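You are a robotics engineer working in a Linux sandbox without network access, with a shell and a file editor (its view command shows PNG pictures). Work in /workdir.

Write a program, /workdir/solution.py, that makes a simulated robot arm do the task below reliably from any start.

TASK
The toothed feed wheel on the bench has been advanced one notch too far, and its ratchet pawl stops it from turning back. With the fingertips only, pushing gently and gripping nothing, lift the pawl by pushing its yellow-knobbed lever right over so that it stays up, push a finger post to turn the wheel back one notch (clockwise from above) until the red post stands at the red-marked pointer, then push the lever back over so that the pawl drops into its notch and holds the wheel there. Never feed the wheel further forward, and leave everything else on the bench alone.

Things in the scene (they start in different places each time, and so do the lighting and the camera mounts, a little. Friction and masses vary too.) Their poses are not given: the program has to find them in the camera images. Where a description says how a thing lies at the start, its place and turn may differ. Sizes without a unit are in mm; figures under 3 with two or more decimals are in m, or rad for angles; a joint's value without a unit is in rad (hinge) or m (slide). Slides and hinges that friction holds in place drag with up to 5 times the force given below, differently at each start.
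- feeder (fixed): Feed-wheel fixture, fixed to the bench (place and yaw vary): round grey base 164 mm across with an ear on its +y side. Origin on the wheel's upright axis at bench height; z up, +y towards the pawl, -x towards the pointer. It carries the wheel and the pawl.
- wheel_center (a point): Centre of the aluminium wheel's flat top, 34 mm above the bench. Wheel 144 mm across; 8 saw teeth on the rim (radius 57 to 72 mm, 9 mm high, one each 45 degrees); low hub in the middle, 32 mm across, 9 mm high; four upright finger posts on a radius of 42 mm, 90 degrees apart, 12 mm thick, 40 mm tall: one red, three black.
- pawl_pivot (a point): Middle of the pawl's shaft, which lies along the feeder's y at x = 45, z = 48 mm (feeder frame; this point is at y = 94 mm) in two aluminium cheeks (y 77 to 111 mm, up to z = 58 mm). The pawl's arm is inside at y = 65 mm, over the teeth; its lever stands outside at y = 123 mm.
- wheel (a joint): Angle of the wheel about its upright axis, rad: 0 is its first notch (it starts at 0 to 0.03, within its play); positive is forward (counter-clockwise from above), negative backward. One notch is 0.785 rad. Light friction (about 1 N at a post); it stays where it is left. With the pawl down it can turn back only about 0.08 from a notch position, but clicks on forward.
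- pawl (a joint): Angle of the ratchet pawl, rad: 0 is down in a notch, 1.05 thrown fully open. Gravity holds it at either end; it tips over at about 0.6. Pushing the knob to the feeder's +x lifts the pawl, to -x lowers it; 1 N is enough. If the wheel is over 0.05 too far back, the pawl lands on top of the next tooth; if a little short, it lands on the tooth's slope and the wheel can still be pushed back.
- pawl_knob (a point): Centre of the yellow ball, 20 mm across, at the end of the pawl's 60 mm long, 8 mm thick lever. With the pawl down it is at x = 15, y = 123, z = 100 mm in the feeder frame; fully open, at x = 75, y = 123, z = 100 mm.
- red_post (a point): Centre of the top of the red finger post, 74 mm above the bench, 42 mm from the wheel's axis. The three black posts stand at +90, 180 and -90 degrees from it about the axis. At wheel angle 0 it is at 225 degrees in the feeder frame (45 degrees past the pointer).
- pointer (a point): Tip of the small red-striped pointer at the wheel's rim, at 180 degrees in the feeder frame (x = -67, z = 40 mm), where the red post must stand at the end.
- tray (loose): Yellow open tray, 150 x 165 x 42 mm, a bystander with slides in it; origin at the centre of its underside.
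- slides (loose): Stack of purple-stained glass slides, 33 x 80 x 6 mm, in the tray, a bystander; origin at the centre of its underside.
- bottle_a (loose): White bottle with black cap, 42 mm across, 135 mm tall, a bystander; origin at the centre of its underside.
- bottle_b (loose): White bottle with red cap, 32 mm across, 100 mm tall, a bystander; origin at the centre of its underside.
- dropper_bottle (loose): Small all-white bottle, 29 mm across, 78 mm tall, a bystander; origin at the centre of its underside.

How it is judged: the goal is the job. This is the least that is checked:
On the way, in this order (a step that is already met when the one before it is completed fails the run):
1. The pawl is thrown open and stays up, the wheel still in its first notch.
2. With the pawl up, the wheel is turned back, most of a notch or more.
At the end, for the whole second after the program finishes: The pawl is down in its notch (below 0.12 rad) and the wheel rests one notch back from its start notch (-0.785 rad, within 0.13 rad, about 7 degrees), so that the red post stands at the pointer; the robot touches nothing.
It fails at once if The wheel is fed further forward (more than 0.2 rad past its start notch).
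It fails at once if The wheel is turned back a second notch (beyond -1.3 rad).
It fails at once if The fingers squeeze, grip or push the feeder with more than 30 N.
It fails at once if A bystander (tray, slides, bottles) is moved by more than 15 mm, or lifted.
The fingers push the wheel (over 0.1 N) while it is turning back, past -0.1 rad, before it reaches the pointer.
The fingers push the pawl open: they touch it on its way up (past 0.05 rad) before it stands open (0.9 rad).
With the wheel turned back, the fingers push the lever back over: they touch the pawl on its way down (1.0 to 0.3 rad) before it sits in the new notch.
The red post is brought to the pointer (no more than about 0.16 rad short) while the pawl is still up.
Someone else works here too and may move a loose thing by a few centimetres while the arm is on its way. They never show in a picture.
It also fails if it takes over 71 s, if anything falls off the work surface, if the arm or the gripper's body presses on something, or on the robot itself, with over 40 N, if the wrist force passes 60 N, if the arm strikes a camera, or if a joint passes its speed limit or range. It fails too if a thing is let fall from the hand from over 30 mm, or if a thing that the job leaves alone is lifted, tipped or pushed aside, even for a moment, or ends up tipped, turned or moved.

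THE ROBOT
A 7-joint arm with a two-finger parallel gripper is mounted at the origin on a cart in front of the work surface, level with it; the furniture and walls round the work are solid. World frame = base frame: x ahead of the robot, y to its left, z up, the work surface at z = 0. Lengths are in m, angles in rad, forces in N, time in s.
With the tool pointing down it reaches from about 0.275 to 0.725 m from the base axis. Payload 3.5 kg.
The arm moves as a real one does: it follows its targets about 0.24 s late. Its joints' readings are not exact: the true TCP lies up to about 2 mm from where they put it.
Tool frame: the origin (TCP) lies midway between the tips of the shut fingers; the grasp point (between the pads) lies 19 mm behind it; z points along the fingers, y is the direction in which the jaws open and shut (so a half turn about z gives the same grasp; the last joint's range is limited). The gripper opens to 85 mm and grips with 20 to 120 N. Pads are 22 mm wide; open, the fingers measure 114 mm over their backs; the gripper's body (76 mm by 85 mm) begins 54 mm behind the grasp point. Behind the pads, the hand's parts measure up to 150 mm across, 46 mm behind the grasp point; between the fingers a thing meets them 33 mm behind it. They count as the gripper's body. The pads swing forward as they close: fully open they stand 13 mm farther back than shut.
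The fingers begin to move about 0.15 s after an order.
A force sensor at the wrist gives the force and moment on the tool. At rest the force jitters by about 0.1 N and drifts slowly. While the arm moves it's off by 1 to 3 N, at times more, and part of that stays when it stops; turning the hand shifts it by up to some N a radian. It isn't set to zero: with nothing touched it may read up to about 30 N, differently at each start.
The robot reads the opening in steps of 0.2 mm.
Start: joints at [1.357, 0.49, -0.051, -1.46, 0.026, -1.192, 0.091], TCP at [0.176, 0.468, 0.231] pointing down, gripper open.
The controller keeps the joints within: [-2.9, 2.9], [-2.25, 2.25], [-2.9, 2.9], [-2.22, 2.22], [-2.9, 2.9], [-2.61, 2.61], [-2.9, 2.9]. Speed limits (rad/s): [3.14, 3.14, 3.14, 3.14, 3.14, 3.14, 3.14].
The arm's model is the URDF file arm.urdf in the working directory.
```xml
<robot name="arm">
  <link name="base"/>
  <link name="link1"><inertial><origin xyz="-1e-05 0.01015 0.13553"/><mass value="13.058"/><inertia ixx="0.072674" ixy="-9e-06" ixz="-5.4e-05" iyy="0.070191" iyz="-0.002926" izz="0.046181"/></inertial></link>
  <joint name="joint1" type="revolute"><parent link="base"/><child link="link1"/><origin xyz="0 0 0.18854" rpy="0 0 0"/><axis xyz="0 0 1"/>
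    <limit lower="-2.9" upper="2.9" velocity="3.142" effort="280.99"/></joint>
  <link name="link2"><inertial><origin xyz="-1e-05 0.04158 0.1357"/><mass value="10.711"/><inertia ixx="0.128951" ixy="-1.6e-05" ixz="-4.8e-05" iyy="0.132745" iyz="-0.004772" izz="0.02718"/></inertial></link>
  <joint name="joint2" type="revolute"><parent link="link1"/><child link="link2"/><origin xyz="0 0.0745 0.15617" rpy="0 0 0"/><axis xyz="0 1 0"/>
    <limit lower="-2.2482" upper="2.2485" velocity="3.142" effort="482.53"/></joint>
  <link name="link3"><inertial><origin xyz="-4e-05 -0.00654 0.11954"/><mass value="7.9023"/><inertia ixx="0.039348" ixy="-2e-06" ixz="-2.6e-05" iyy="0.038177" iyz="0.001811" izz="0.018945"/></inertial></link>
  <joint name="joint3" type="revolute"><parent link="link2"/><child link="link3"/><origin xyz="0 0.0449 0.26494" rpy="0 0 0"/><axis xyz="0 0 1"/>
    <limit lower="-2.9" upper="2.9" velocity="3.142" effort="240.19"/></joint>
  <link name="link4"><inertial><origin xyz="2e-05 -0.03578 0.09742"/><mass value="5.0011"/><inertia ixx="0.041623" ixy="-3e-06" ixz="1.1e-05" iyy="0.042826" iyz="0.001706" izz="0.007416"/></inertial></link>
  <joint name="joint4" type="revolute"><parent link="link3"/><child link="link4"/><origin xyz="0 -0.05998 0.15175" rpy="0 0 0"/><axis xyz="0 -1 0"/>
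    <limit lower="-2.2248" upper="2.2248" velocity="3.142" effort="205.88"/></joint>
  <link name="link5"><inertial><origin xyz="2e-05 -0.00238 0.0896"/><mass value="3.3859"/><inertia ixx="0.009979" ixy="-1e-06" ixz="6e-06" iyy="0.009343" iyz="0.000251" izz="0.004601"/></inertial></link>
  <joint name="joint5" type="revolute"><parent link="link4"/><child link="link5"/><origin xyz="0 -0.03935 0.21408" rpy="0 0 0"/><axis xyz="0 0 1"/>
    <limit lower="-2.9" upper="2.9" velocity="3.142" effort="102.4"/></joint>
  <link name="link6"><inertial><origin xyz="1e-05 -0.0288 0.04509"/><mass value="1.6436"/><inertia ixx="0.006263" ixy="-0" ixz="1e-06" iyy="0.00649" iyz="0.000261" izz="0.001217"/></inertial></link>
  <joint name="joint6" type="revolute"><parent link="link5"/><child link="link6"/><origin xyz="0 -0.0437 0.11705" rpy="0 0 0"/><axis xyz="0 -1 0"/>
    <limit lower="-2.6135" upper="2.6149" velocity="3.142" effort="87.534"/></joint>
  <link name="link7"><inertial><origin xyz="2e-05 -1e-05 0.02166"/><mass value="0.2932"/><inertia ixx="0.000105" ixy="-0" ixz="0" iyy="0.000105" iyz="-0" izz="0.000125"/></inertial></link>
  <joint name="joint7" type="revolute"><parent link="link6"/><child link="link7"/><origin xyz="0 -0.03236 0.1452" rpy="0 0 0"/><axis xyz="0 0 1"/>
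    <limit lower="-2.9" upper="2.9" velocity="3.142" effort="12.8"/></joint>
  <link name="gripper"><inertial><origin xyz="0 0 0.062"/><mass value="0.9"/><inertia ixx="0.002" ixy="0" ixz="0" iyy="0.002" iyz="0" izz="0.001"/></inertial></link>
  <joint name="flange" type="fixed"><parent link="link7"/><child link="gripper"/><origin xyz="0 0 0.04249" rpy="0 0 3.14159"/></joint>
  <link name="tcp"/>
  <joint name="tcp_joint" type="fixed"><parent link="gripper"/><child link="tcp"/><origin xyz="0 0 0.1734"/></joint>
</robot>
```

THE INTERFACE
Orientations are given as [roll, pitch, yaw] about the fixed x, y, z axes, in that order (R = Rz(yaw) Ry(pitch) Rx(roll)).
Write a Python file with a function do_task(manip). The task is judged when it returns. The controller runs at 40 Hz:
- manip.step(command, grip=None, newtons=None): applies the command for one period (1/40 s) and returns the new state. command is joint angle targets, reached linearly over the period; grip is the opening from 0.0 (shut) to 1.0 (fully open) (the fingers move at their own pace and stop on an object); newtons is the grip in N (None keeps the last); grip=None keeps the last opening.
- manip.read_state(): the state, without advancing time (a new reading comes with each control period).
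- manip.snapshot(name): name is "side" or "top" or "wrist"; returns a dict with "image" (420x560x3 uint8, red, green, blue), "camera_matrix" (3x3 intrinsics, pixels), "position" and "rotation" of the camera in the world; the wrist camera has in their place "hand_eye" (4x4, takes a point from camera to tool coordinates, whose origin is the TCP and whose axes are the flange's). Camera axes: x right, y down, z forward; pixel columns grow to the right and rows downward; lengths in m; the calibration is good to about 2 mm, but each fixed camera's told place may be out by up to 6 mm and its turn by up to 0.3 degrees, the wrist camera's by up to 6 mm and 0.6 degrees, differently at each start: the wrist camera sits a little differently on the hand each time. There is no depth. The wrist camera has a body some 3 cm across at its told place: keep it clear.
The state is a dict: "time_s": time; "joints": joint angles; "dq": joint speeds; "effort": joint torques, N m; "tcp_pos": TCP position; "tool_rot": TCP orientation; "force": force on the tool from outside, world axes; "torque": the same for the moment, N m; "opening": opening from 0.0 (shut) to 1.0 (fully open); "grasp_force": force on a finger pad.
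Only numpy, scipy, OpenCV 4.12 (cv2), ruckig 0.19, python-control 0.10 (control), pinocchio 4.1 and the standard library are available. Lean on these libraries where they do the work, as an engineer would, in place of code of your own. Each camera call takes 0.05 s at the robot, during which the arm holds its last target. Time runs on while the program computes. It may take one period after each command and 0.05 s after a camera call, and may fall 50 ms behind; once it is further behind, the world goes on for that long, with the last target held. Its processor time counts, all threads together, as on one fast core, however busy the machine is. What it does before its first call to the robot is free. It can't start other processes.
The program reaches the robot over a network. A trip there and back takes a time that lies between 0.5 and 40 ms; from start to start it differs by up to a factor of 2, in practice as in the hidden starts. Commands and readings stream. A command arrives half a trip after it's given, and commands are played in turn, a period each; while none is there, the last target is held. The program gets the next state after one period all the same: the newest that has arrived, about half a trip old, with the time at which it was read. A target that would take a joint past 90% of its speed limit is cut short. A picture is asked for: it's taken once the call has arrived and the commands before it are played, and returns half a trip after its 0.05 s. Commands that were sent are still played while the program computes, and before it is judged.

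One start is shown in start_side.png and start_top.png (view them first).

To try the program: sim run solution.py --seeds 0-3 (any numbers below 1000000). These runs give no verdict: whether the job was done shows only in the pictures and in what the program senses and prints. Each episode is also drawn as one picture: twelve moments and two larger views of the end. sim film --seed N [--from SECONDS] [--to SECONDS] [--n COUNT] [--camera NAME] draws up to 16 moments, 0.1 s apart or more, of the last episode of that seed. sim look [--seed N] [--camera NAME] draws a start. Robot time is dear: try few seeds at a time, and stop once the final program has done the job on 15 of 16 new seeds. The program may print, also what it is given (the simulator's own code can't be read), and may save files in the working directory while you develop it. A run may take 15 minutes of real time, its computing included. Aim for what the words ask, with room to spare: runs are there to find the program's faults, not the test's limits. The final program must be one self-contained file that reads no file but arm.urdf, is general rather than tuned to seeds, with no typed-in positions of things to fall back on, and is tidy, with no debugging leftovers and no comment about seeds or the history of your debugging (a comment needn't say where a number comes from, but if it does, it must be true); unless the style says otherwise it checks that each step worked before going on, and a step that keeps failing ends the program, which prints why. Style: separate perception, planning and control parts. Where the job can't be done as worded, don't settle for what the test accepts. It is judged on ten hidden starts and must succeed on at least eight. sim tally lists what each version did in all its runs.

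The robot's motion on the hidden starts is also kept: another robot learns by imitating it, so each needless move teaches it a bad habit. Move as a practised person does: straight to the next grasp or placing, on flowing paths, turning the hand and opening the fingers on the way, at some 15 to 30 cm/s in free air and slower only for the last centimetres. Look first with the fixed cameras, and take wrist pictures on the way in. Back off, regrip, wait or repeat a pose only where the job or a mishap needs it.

View /workdir/start_side.png

View /workdir/start_top.png

```bash
cd /workdir; ls -la; sim --help; nproc; python3 -V; which python python3
```

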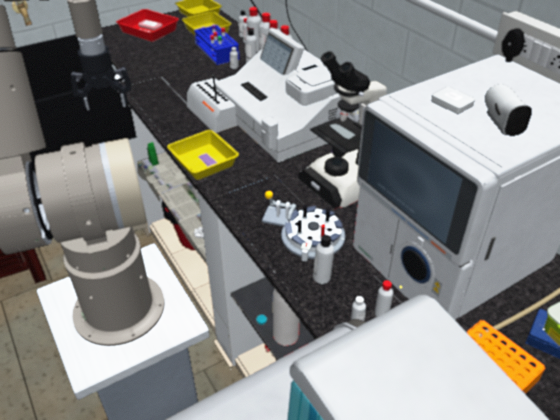

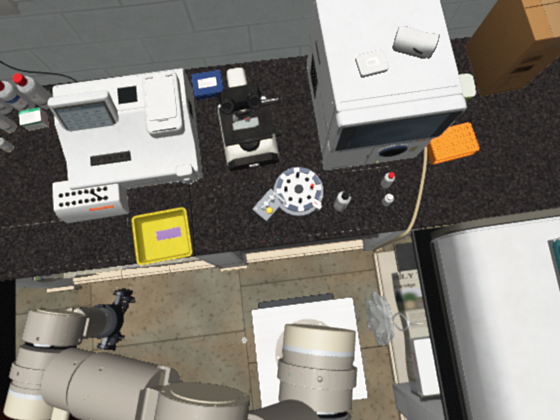

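```text
total 712
drwxr-xr-x  3 agent agent   4096 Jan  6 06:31 .
drwxr-xr-x 23 root  root    4096 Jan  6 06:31 ..
-rw-r--r--  1 agent agent   3506 Jan  1  1970 arm.urdf
drwxr-xr-x  2 agent agent   4096 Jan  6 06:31 pics
-rw-r--r--  1 agent agent 357651 Jan  1  1970 start_side.png
-rw-r--r--  1 agent agent 349793 Jan  1  1970 start_top.png
usage: sim [-h] {run,look,film,tally} ...

positional arguments:
  {run,look,film,tally}

options:
  -h, --help            show this help message and exit
4
Python 3.13.15
/bin/python
/bin/python3
```

```bash
cd /workdir; ls pics; for c in run look film tally; do sim $c --help; done; for s in 1 2 3 4 5 6; do sim look --seed $s; done; ls pics
```

```text
usage: sim run [-h] [--seeds SEEDS] [--film] program

positional arguments:
  program

options:
  -h, --help     show this help message and exit
  --seeds SEEDS
  --film
usage: sim look [-h] [--seed SEED] [--camera CAMERA]

options:
  -h, --help       show this help message and exit
  --seed SEED
  --camera CAMERA
usage: sim film [-h] [--seed SEED] [--from START] [--to STOP] [--n N]
                [--camera CAMERA]

options:
  -h, --help       show this help message and exit
  --seed SEED
  --from START
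  --to STOP
  --n N
  --camera CAMERA
usage: sim tally [-h] [program]

positional arguments:
  program

options:
  -h, --help  show this help message and exit
picture: /workdir/pics/look_1.png
picture: /workdir/pics/look_2.png
picture: /workdir/pics/look_3.png
picture: /workdir/pics/look_4.png
picture: /workdir/pics/look_5.png
picture: /workdir/pics/look_6.png
look_1.png
look_2.png
look_3.png
look_4.png
look_5.png
look_6.png
```

```bash
cd /workdir; python -c "
import cv2
for s in range(1,7): print(cv2.imread(f'pics/look_{s}.png').shape)"; sim look --seed 1 --camera wrist; ls pics
```

View /workdir/pics/look_2.png

```text
(420, 560, 3)
(420, 560, 3)
(420, 560, 3)
(420, 560, 3)
(420, 560, 3)
(420, 560, 3)
picture: /workdir/pics/look_7.png
look_1.png
look_2.png
look_3.png
look_4.png
look_5.png
look_6.png
look_7.png
```

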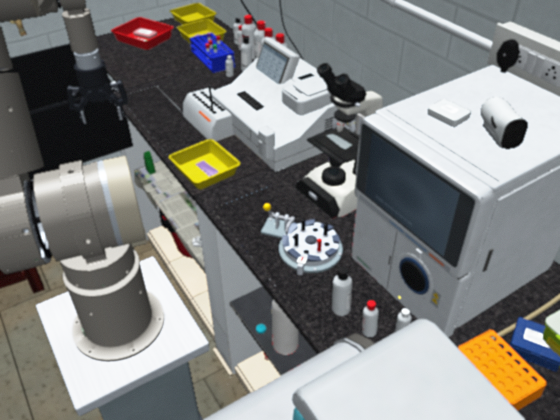

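```bash
cd /workdir; mkdir -p dev; cat > dev/probe.py <<'E'
import pickle, numpy as np, time
def do_task(manip):
    d={n:manip.snapshot(n) for n in ("side","top","wrist")}
    d['state']=manip.read_state()
    pickle.dump(d,open(f'/workdir/dev/probe_{time.time_ns()}.pkl','wb'))
    np.set_printoptions(precision=4,suppress=True)
    for n in ("side","top","wrist"):
        print(n,{k:v for k,v in d[n].items() if k!='image'})
    print(d['state'])
E
sim run dev/probe.py --seeds 0-1; for s in $(seq 1 12); do sim look --seed $s --camera top; done; ls pics dev
```

```text
seed 0: ran (1.48 s)
  peaks (forces smoothed over 0.04 s; joint_speed as a share of its limit): {'wrist_N': 0.25, 'joint_speed': 0.0}
  printed:
    side {'camera_matrix': array([[562.1052,   0.    , 274.8166],
           [  0.    , 562.1052, 208.2795],
           [  0.    ,   0.    ,   1.    ]]), 'position': array([-0.1251, -0.8748,  1.0168]), 'rotation': array([-2.2906,  0.0187, -0.5722])}
    top {'camera_matrix': array([[436.6485,   0.    , 283.4526],
           [  0.    , 436.6485, 207.6125],
           [  0.    ,   0.    ,   1.    ]]), 'position': array([0.183 , 0.0562, 1.3728]), 'rotation': array([-2.9337, -0.001 , -1.5752])}
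    wrist {'camera_matrix': array([[401.749 ,   0.    , 276.1532],
           [  0.    , 401.749 , 206.6944],
           [  0.    ,   0.    ,   1.    ]]), 'hand_eye': array([[ 0.0003, -0.9453, -0.3261,  0.0858],
           [ 1.    ,  0.0004, -0.0001, -0.0074],
           [ 0.0002, -0.3261,  0.9453, -0.1419],
           [ 0.    ,  0.    ,  0.    ,  1.    ]])}
    {'time_s': 0.1833, 'joints': array([ 1.3574,  0.4978, -0.0489, -1.4666,  0.0267, -1.1923,  0.0911]), 'dq': array([-0.0003,  0.0001, -0.0003,  0.0008, -0.0005, -0.0008, -0.0006]), 'effort': array([  0.0103, -64.6331,  -7.4099,  22.7421,  -1.9599,  -0.1291,
             0.0106]), 'tcp_pos': array([0.1735, 0.4647, 0.2252]), 'tool_rot': array([-3.1416,  0.0145,  1.2131]), 'force': array([  3.2483,   6.2858, -10.3401]), 'torque': array([ 0.1527, -0.1896, -0.0546]), 'grasp_force': 0.0, 'opening': 1.0008196721311475}
seed 1: ran (1.48 s)
  peaks (forces smoothed over 0.04 s; joint_speed as a share of its limit): {'wrist_N': 0.25, 'joint_speed': 0.0}
  printed:
    side {'camera_matrix': array([[562.1052,   0.    , 274.8166],
           [  0.    , 562.1052, 208.2795],
           [  0.    ,   0.    ,   1.    ]]), 'position': array([-0.1075, -0.8698,  1.04  ]), 'rotation': array([-2.321 ,  0.0078, -0.5578])}
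    top {'camera_matrix': array([[436.6485,   0.    , 283.4526],
           [  0.    , 436.6485, 207.6125],
           [  0.    ,   0.    ,   1.    ]]), 'position': array([0.1828, 0.0455, 1.3683]), 'rotation': array([-2.9581, -0.0033, -1.5898])}
    wrist {'camera_matrix': array([[401.749 ,   0.    , 276.1532],
           [  0.    , 401.749 , 206.6944],
           [  0.    ,   0.    ,   1.    ]]), 'hand_eye': array([[ 0.0003, -0.9453, -0.3261,  0.0858],
           [ 1.    ,  0.0004, -0.0001, -0.0074],
           [ 0.0002, -0.3261,  0.9453, -0.1419],
           [ 0.    ,  0.    ,  0.    ,  1.    ]])}
    {'time_s': 0.1833, 'joints': array([ 1.3574,  0.4978, -0.0489, -1.4666,  0.0267, -1.1923,  0.0911]), 'dq': array([-0.0013,  0.0004, -0.0008,  0.0006, -0.0001, -0.0006, -0.0004]), 'effort': array([ -0.0053, -64.654 ,  -7.4112,  22.7208,  -1.9556,  -0.1278,
            -0.0055]), 'tcp_pos': array([0.1735, 0.4647, 0.2252]), 'tool_rot': array([-3.1416,  0.0145,  1.2131]), 'force': array([ 0.9591, -5.836 , -2.6336]), 'torque': array([-0.063 ,  0.0218, -0.067 ]), 'grasp_force': 0.0, 'opening': 1.0008196721311475}
2 run
picture: /workdir/pics/look_8.png
picture: /workdir/pics/look_9.png
picture: /workdir/pics/look_10.png
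picture: /workdir/pics/look_11.png
picture: /workdir/pics/look_12.png
picture: /workdir/pics/look_13.png
picture: /workdir/pics/look_14.png
picture: /workdir/pics/look_15.png
picture: /workdir/pics/look_16.png
picture: /workdir/pics/look_17.png
picture: /workdir/pics/look_18.png
picture: /workdir/pics/look_19.png
dev:
probe.py
probe_1799217166285179711.pkl
probe_1799217167456705165.pkl

pics:
look_1.png
look_10.png
look_11.png
look_12.png
look_13.png
look_14.png
look_15.png
look_16.png
look_17.png
look_18.png
look_19.png
look_2.png
look_3.png
look_4.png
look_5.png
look_6.png
look_7.png
look_8.png
look_9.png
```

```bash
cd /workdir; python -c "
import cv2,numpy as np
ims=[cv2.resize(cv2.imread(f'pics/look_{s}.png')[120:280,210:420],None,fx=2.2,fy=2.2,interpolation=cv2.INTER_CUBIC) for s in range(8,20)]
cv2.imwrite('dev/m.png',np.vstack([np.hstack(ims[i*3:i*3+3]) for i in range(4)]))
ims=[cv2.resize(cv2.imread(f'pics/look_{s}.png')[150:340,220:430],None,fx=2.4,fy=2.4,interpolation=cv2.INTER_CUBIC) for s in range(1,7)]
cv2.imwrite('dev/m2.png',np.vstack([np.hstack(ims[i*3:i*3+3]) for i in range(2)]))
"
```

View /workdir/dev/m.png

View /workdir/dev/m2.png

View /workdir/pics/look_7.png

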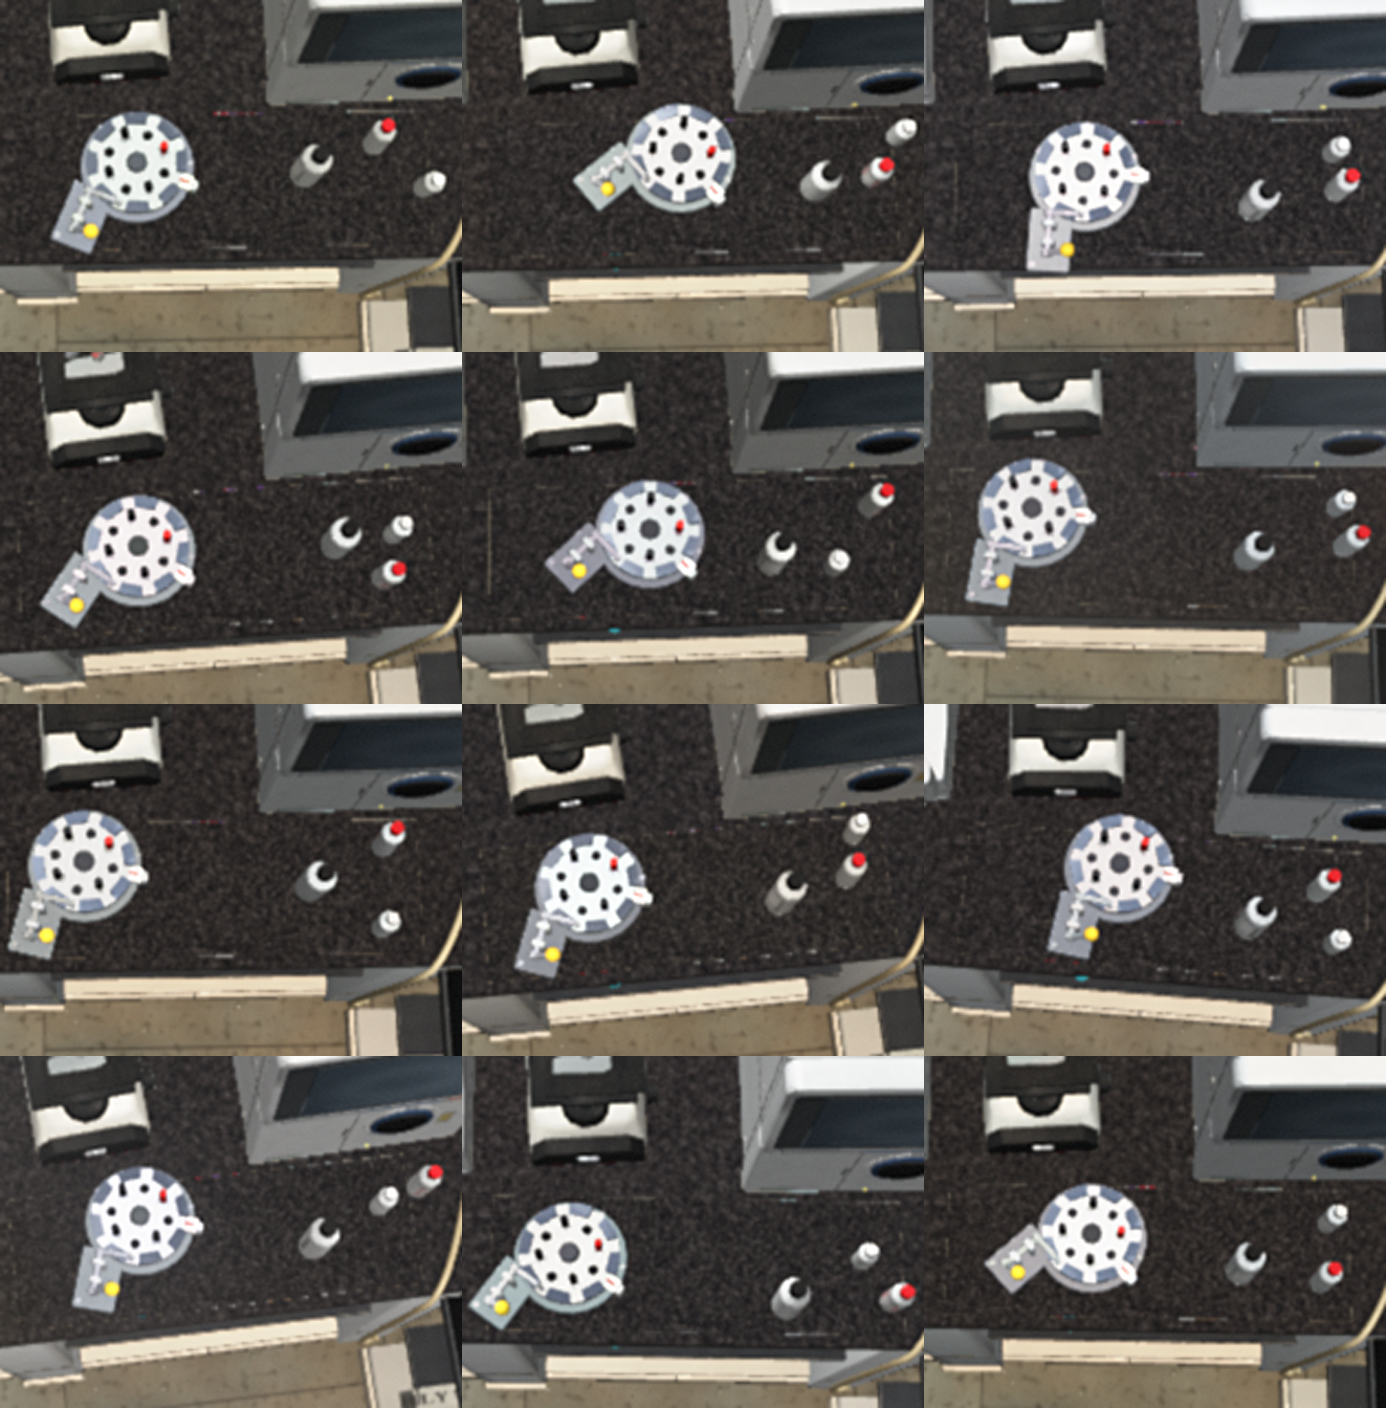

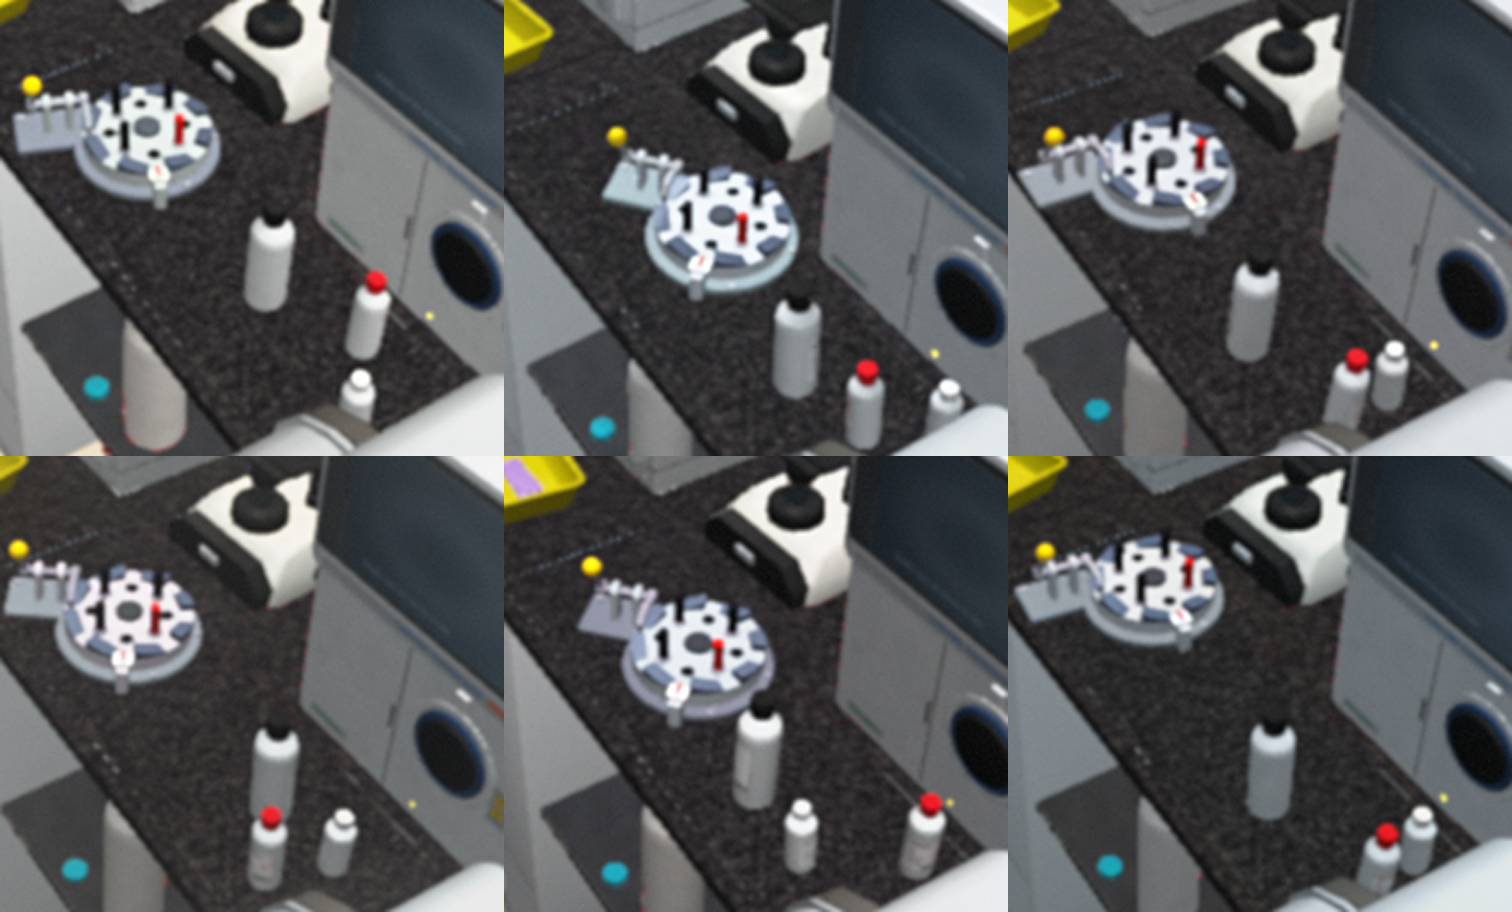

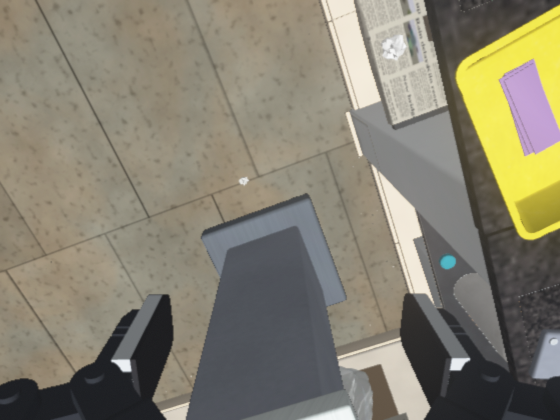

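```bash
cd /workdir; cat > dev/base.py <<'E'
import numpy as np, cv2, pinocchio as pin
from scipy.spatial.transform import Rotation as Rot
from scipy.optimize import least_squares
def rz(a):
    c,s=np.cos(a),np.sin(a); return np.array([[c,-s,0],[s,c,0],[0,0,1.]])
def campose(s):
    return Rot.from_euler('xyz',s['rotation']).as_matrix(), np.array(s['position'])
def proj(s,P):
    R,t=campose(s); c=(np.asarray(P)-t)@R; u=c@s['camera_matrix'].T; return u[...,:2]/u[...,2:]
def back(s,uv,z):
    R,t=campose(s); d=R@np.linalg.solve(s['camera_matrix'],[uv[0],uv[1],1]); return t+d*(z-t[2])/d[2]
def coarse(s):
    im=s['image'].astype(np.float32); r,g,b=im[...,0],im[...,1],im[...,2]
    m=((np.minimum(r,g)-b>70)&(g>0.7*r)).astype(np.uint8)
    n,l,st,c=cv2.connectedComponentsWithStats(m)
    best=None
    grey=im.min(2); red=r-np.maximum(g,b)
    for i in range(1,n):
        if not 12<st[i,4]<120: continue
        k=back(s,c[i],0.1)
        for yaw in np.arange(0,6.283,0.02):
            R=rz(yaw); o=k-R@[.015,.123,.1]
            a=np.arange(16)*np.pi/8
            P=np.vstack([np.c_[.026*np.cos(a),.026*np.sin(a),a*0+.034],np.c_[.008*np.cos(a),.008*np.sin(a),a*0+.043],[[-.0297,-.0297,.07]]])
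            u=proj(s,P@R.T+o).astype(np.float32)
            v=cv2.remap(grey,u[None,:,0],u[None,:,1],1)[0]; w=cv2.remap(red,u[None,:,0],u[None,:,1],1)[0]
            sc=v[:16].mean()-v[16:32].mean()+w[-1]*.5
            if best is None or sc>best[0]: best=(sc,o,yaw)
    return best
model=pin.buildModelFromUrdf('/workdir/arm.urdf'); data=model.createData(); F=model.getFrameId('tcp')
def fk(q):
    pin.framesForwardKinematics(model,data,np.array(q)); return data.oMf[F].homogeneous.copy()
def ik(q,p,yaw):
    R=rz(yaw)@np.diag([1,-1,-1.]); q=np.array(q)
    for _ in range(20):
        T=fk(q); e=np.r_[p-T[:3,3],pin.log3(R@T[:3,:3].T)]
        if np.abs(e).max()<1e-6: break
        J=pin.computeFrameJacobian(model,data,q,F,pin.LOCAL_WORLD_ALIGNED)
        q=q+np.linalg.pinv(J)@e
    return q
E
cat > dev/p2.py <<'E'
import pickle,time
def do_task(manip):
    top=manip.snapshot('top'); side=manip.snapshot('side')
    sc,o,yaw=coarse(top); print(sc,o,yaw, top['position'],top['rotation'])
    st=manip.read_state(); q=st['joints']; cur=[st['tcp_pos'],st['tool_rot'][2]]
    log=[];shots=[(st,manip.snapshot('wrist'))]
    def go(pf,dy,T):
        nonlocal q
        p=o+rz(yaw)@np.array(pf)/1000; y=yaw+dy
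        for t in np.linspace(0,1,int(T*40))[1:]:
            s=10*t**3-15*t**4+6*t**5
            q=ik(q,cur[0]+(p-cur[0])*s,cur[1]+(y-cur[1])*s); log.append((q,manip.step(q,0.0)))
        cur[:]=p,y
        for _ in range(28): log.append((q,manip.step(q)))
        shots.append((manip.read_state(),manip.snapshot('wrist')))
    go([60,110,190],0,2.5)
    go([-15,123,135],0,1)
    go([-30,30,150],0,1)
    go([-30,30,150],0.9,1.2)
    go([0,50,150],-0.7,1.6)
    go([-17,42,100],0,1.2)
    pickle.dump(dict(top=top,side=side,shots=shots,log=log,o=o,yaw=yaw,top2=manip.snapshot('top'),side2=manip.snapshot('side')),open(f'/workdir/dev/p2_{time.time_ns()}.pkl','wb'))
E
cat dev/base.py dev/p2.py > dev/run.py
python - <<'E'
import sys,glob,pickle; sys.path.insert(0,'dev')
from base import *
np.set_printoptions(precision=3,suppress=True)
for f in sorted(glob.glob('dev/probe_*.pkl')):
    d=pickle.load(open(f,'rb')); print(coarse(d['top']),coarse(d['side']))
d=pickle.load(open(sorted(glob.glob('dev/probe_*.pkl'))[0],'rb'))
print('analyser foot',back(d['top'],(322,167),0),back(d['top'],(425,157),0),'scope',back(d['top'],(252,167),0.02),'bottle',back(d['top'],(340,205),0))
for z in (.3,.35,.4,.45,.5): 
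    p=back(d['top'],(338,122),z); print(z,p,proj(d['side'],p))
E
```

```text
(np.float32(232.70282), array([0.477, 0.073, 0.   ]), np.float64(1.18)) (np.float32(186.7851), array([ 0.482,  0.059, -0.   ]), np.float64(1.16))
(np.float32(251.13245), array([ 0.47 , -0.025,  0.   ]), np.float64(0.72)) (np.float32(185.63824), array([ 0.462, -0.024, -0.   ]), np.float64(0.72))
analyser foot [ 0.568 -0.091  0.   ] [ 0.596 -0.428  0.   ] scope [0.567 0.134 0.02 ] bottle [ 0.442 -0.144  0.   ]
0.3 [ 0.603 -0.107  0.3  ] [366.831 137.503]
0.35 [ 0.584 -0.1    0.35 ] [359.995 119.848]
0.4 [ 0.564 -0.093  0.4  ] [352.727 101.078]
0.45 [ 0.544 -0.086  0.45 ] [344.986  81.086]
0.5 [ 0.525 -0.078  0.5  ] [336.723  59.746]
```

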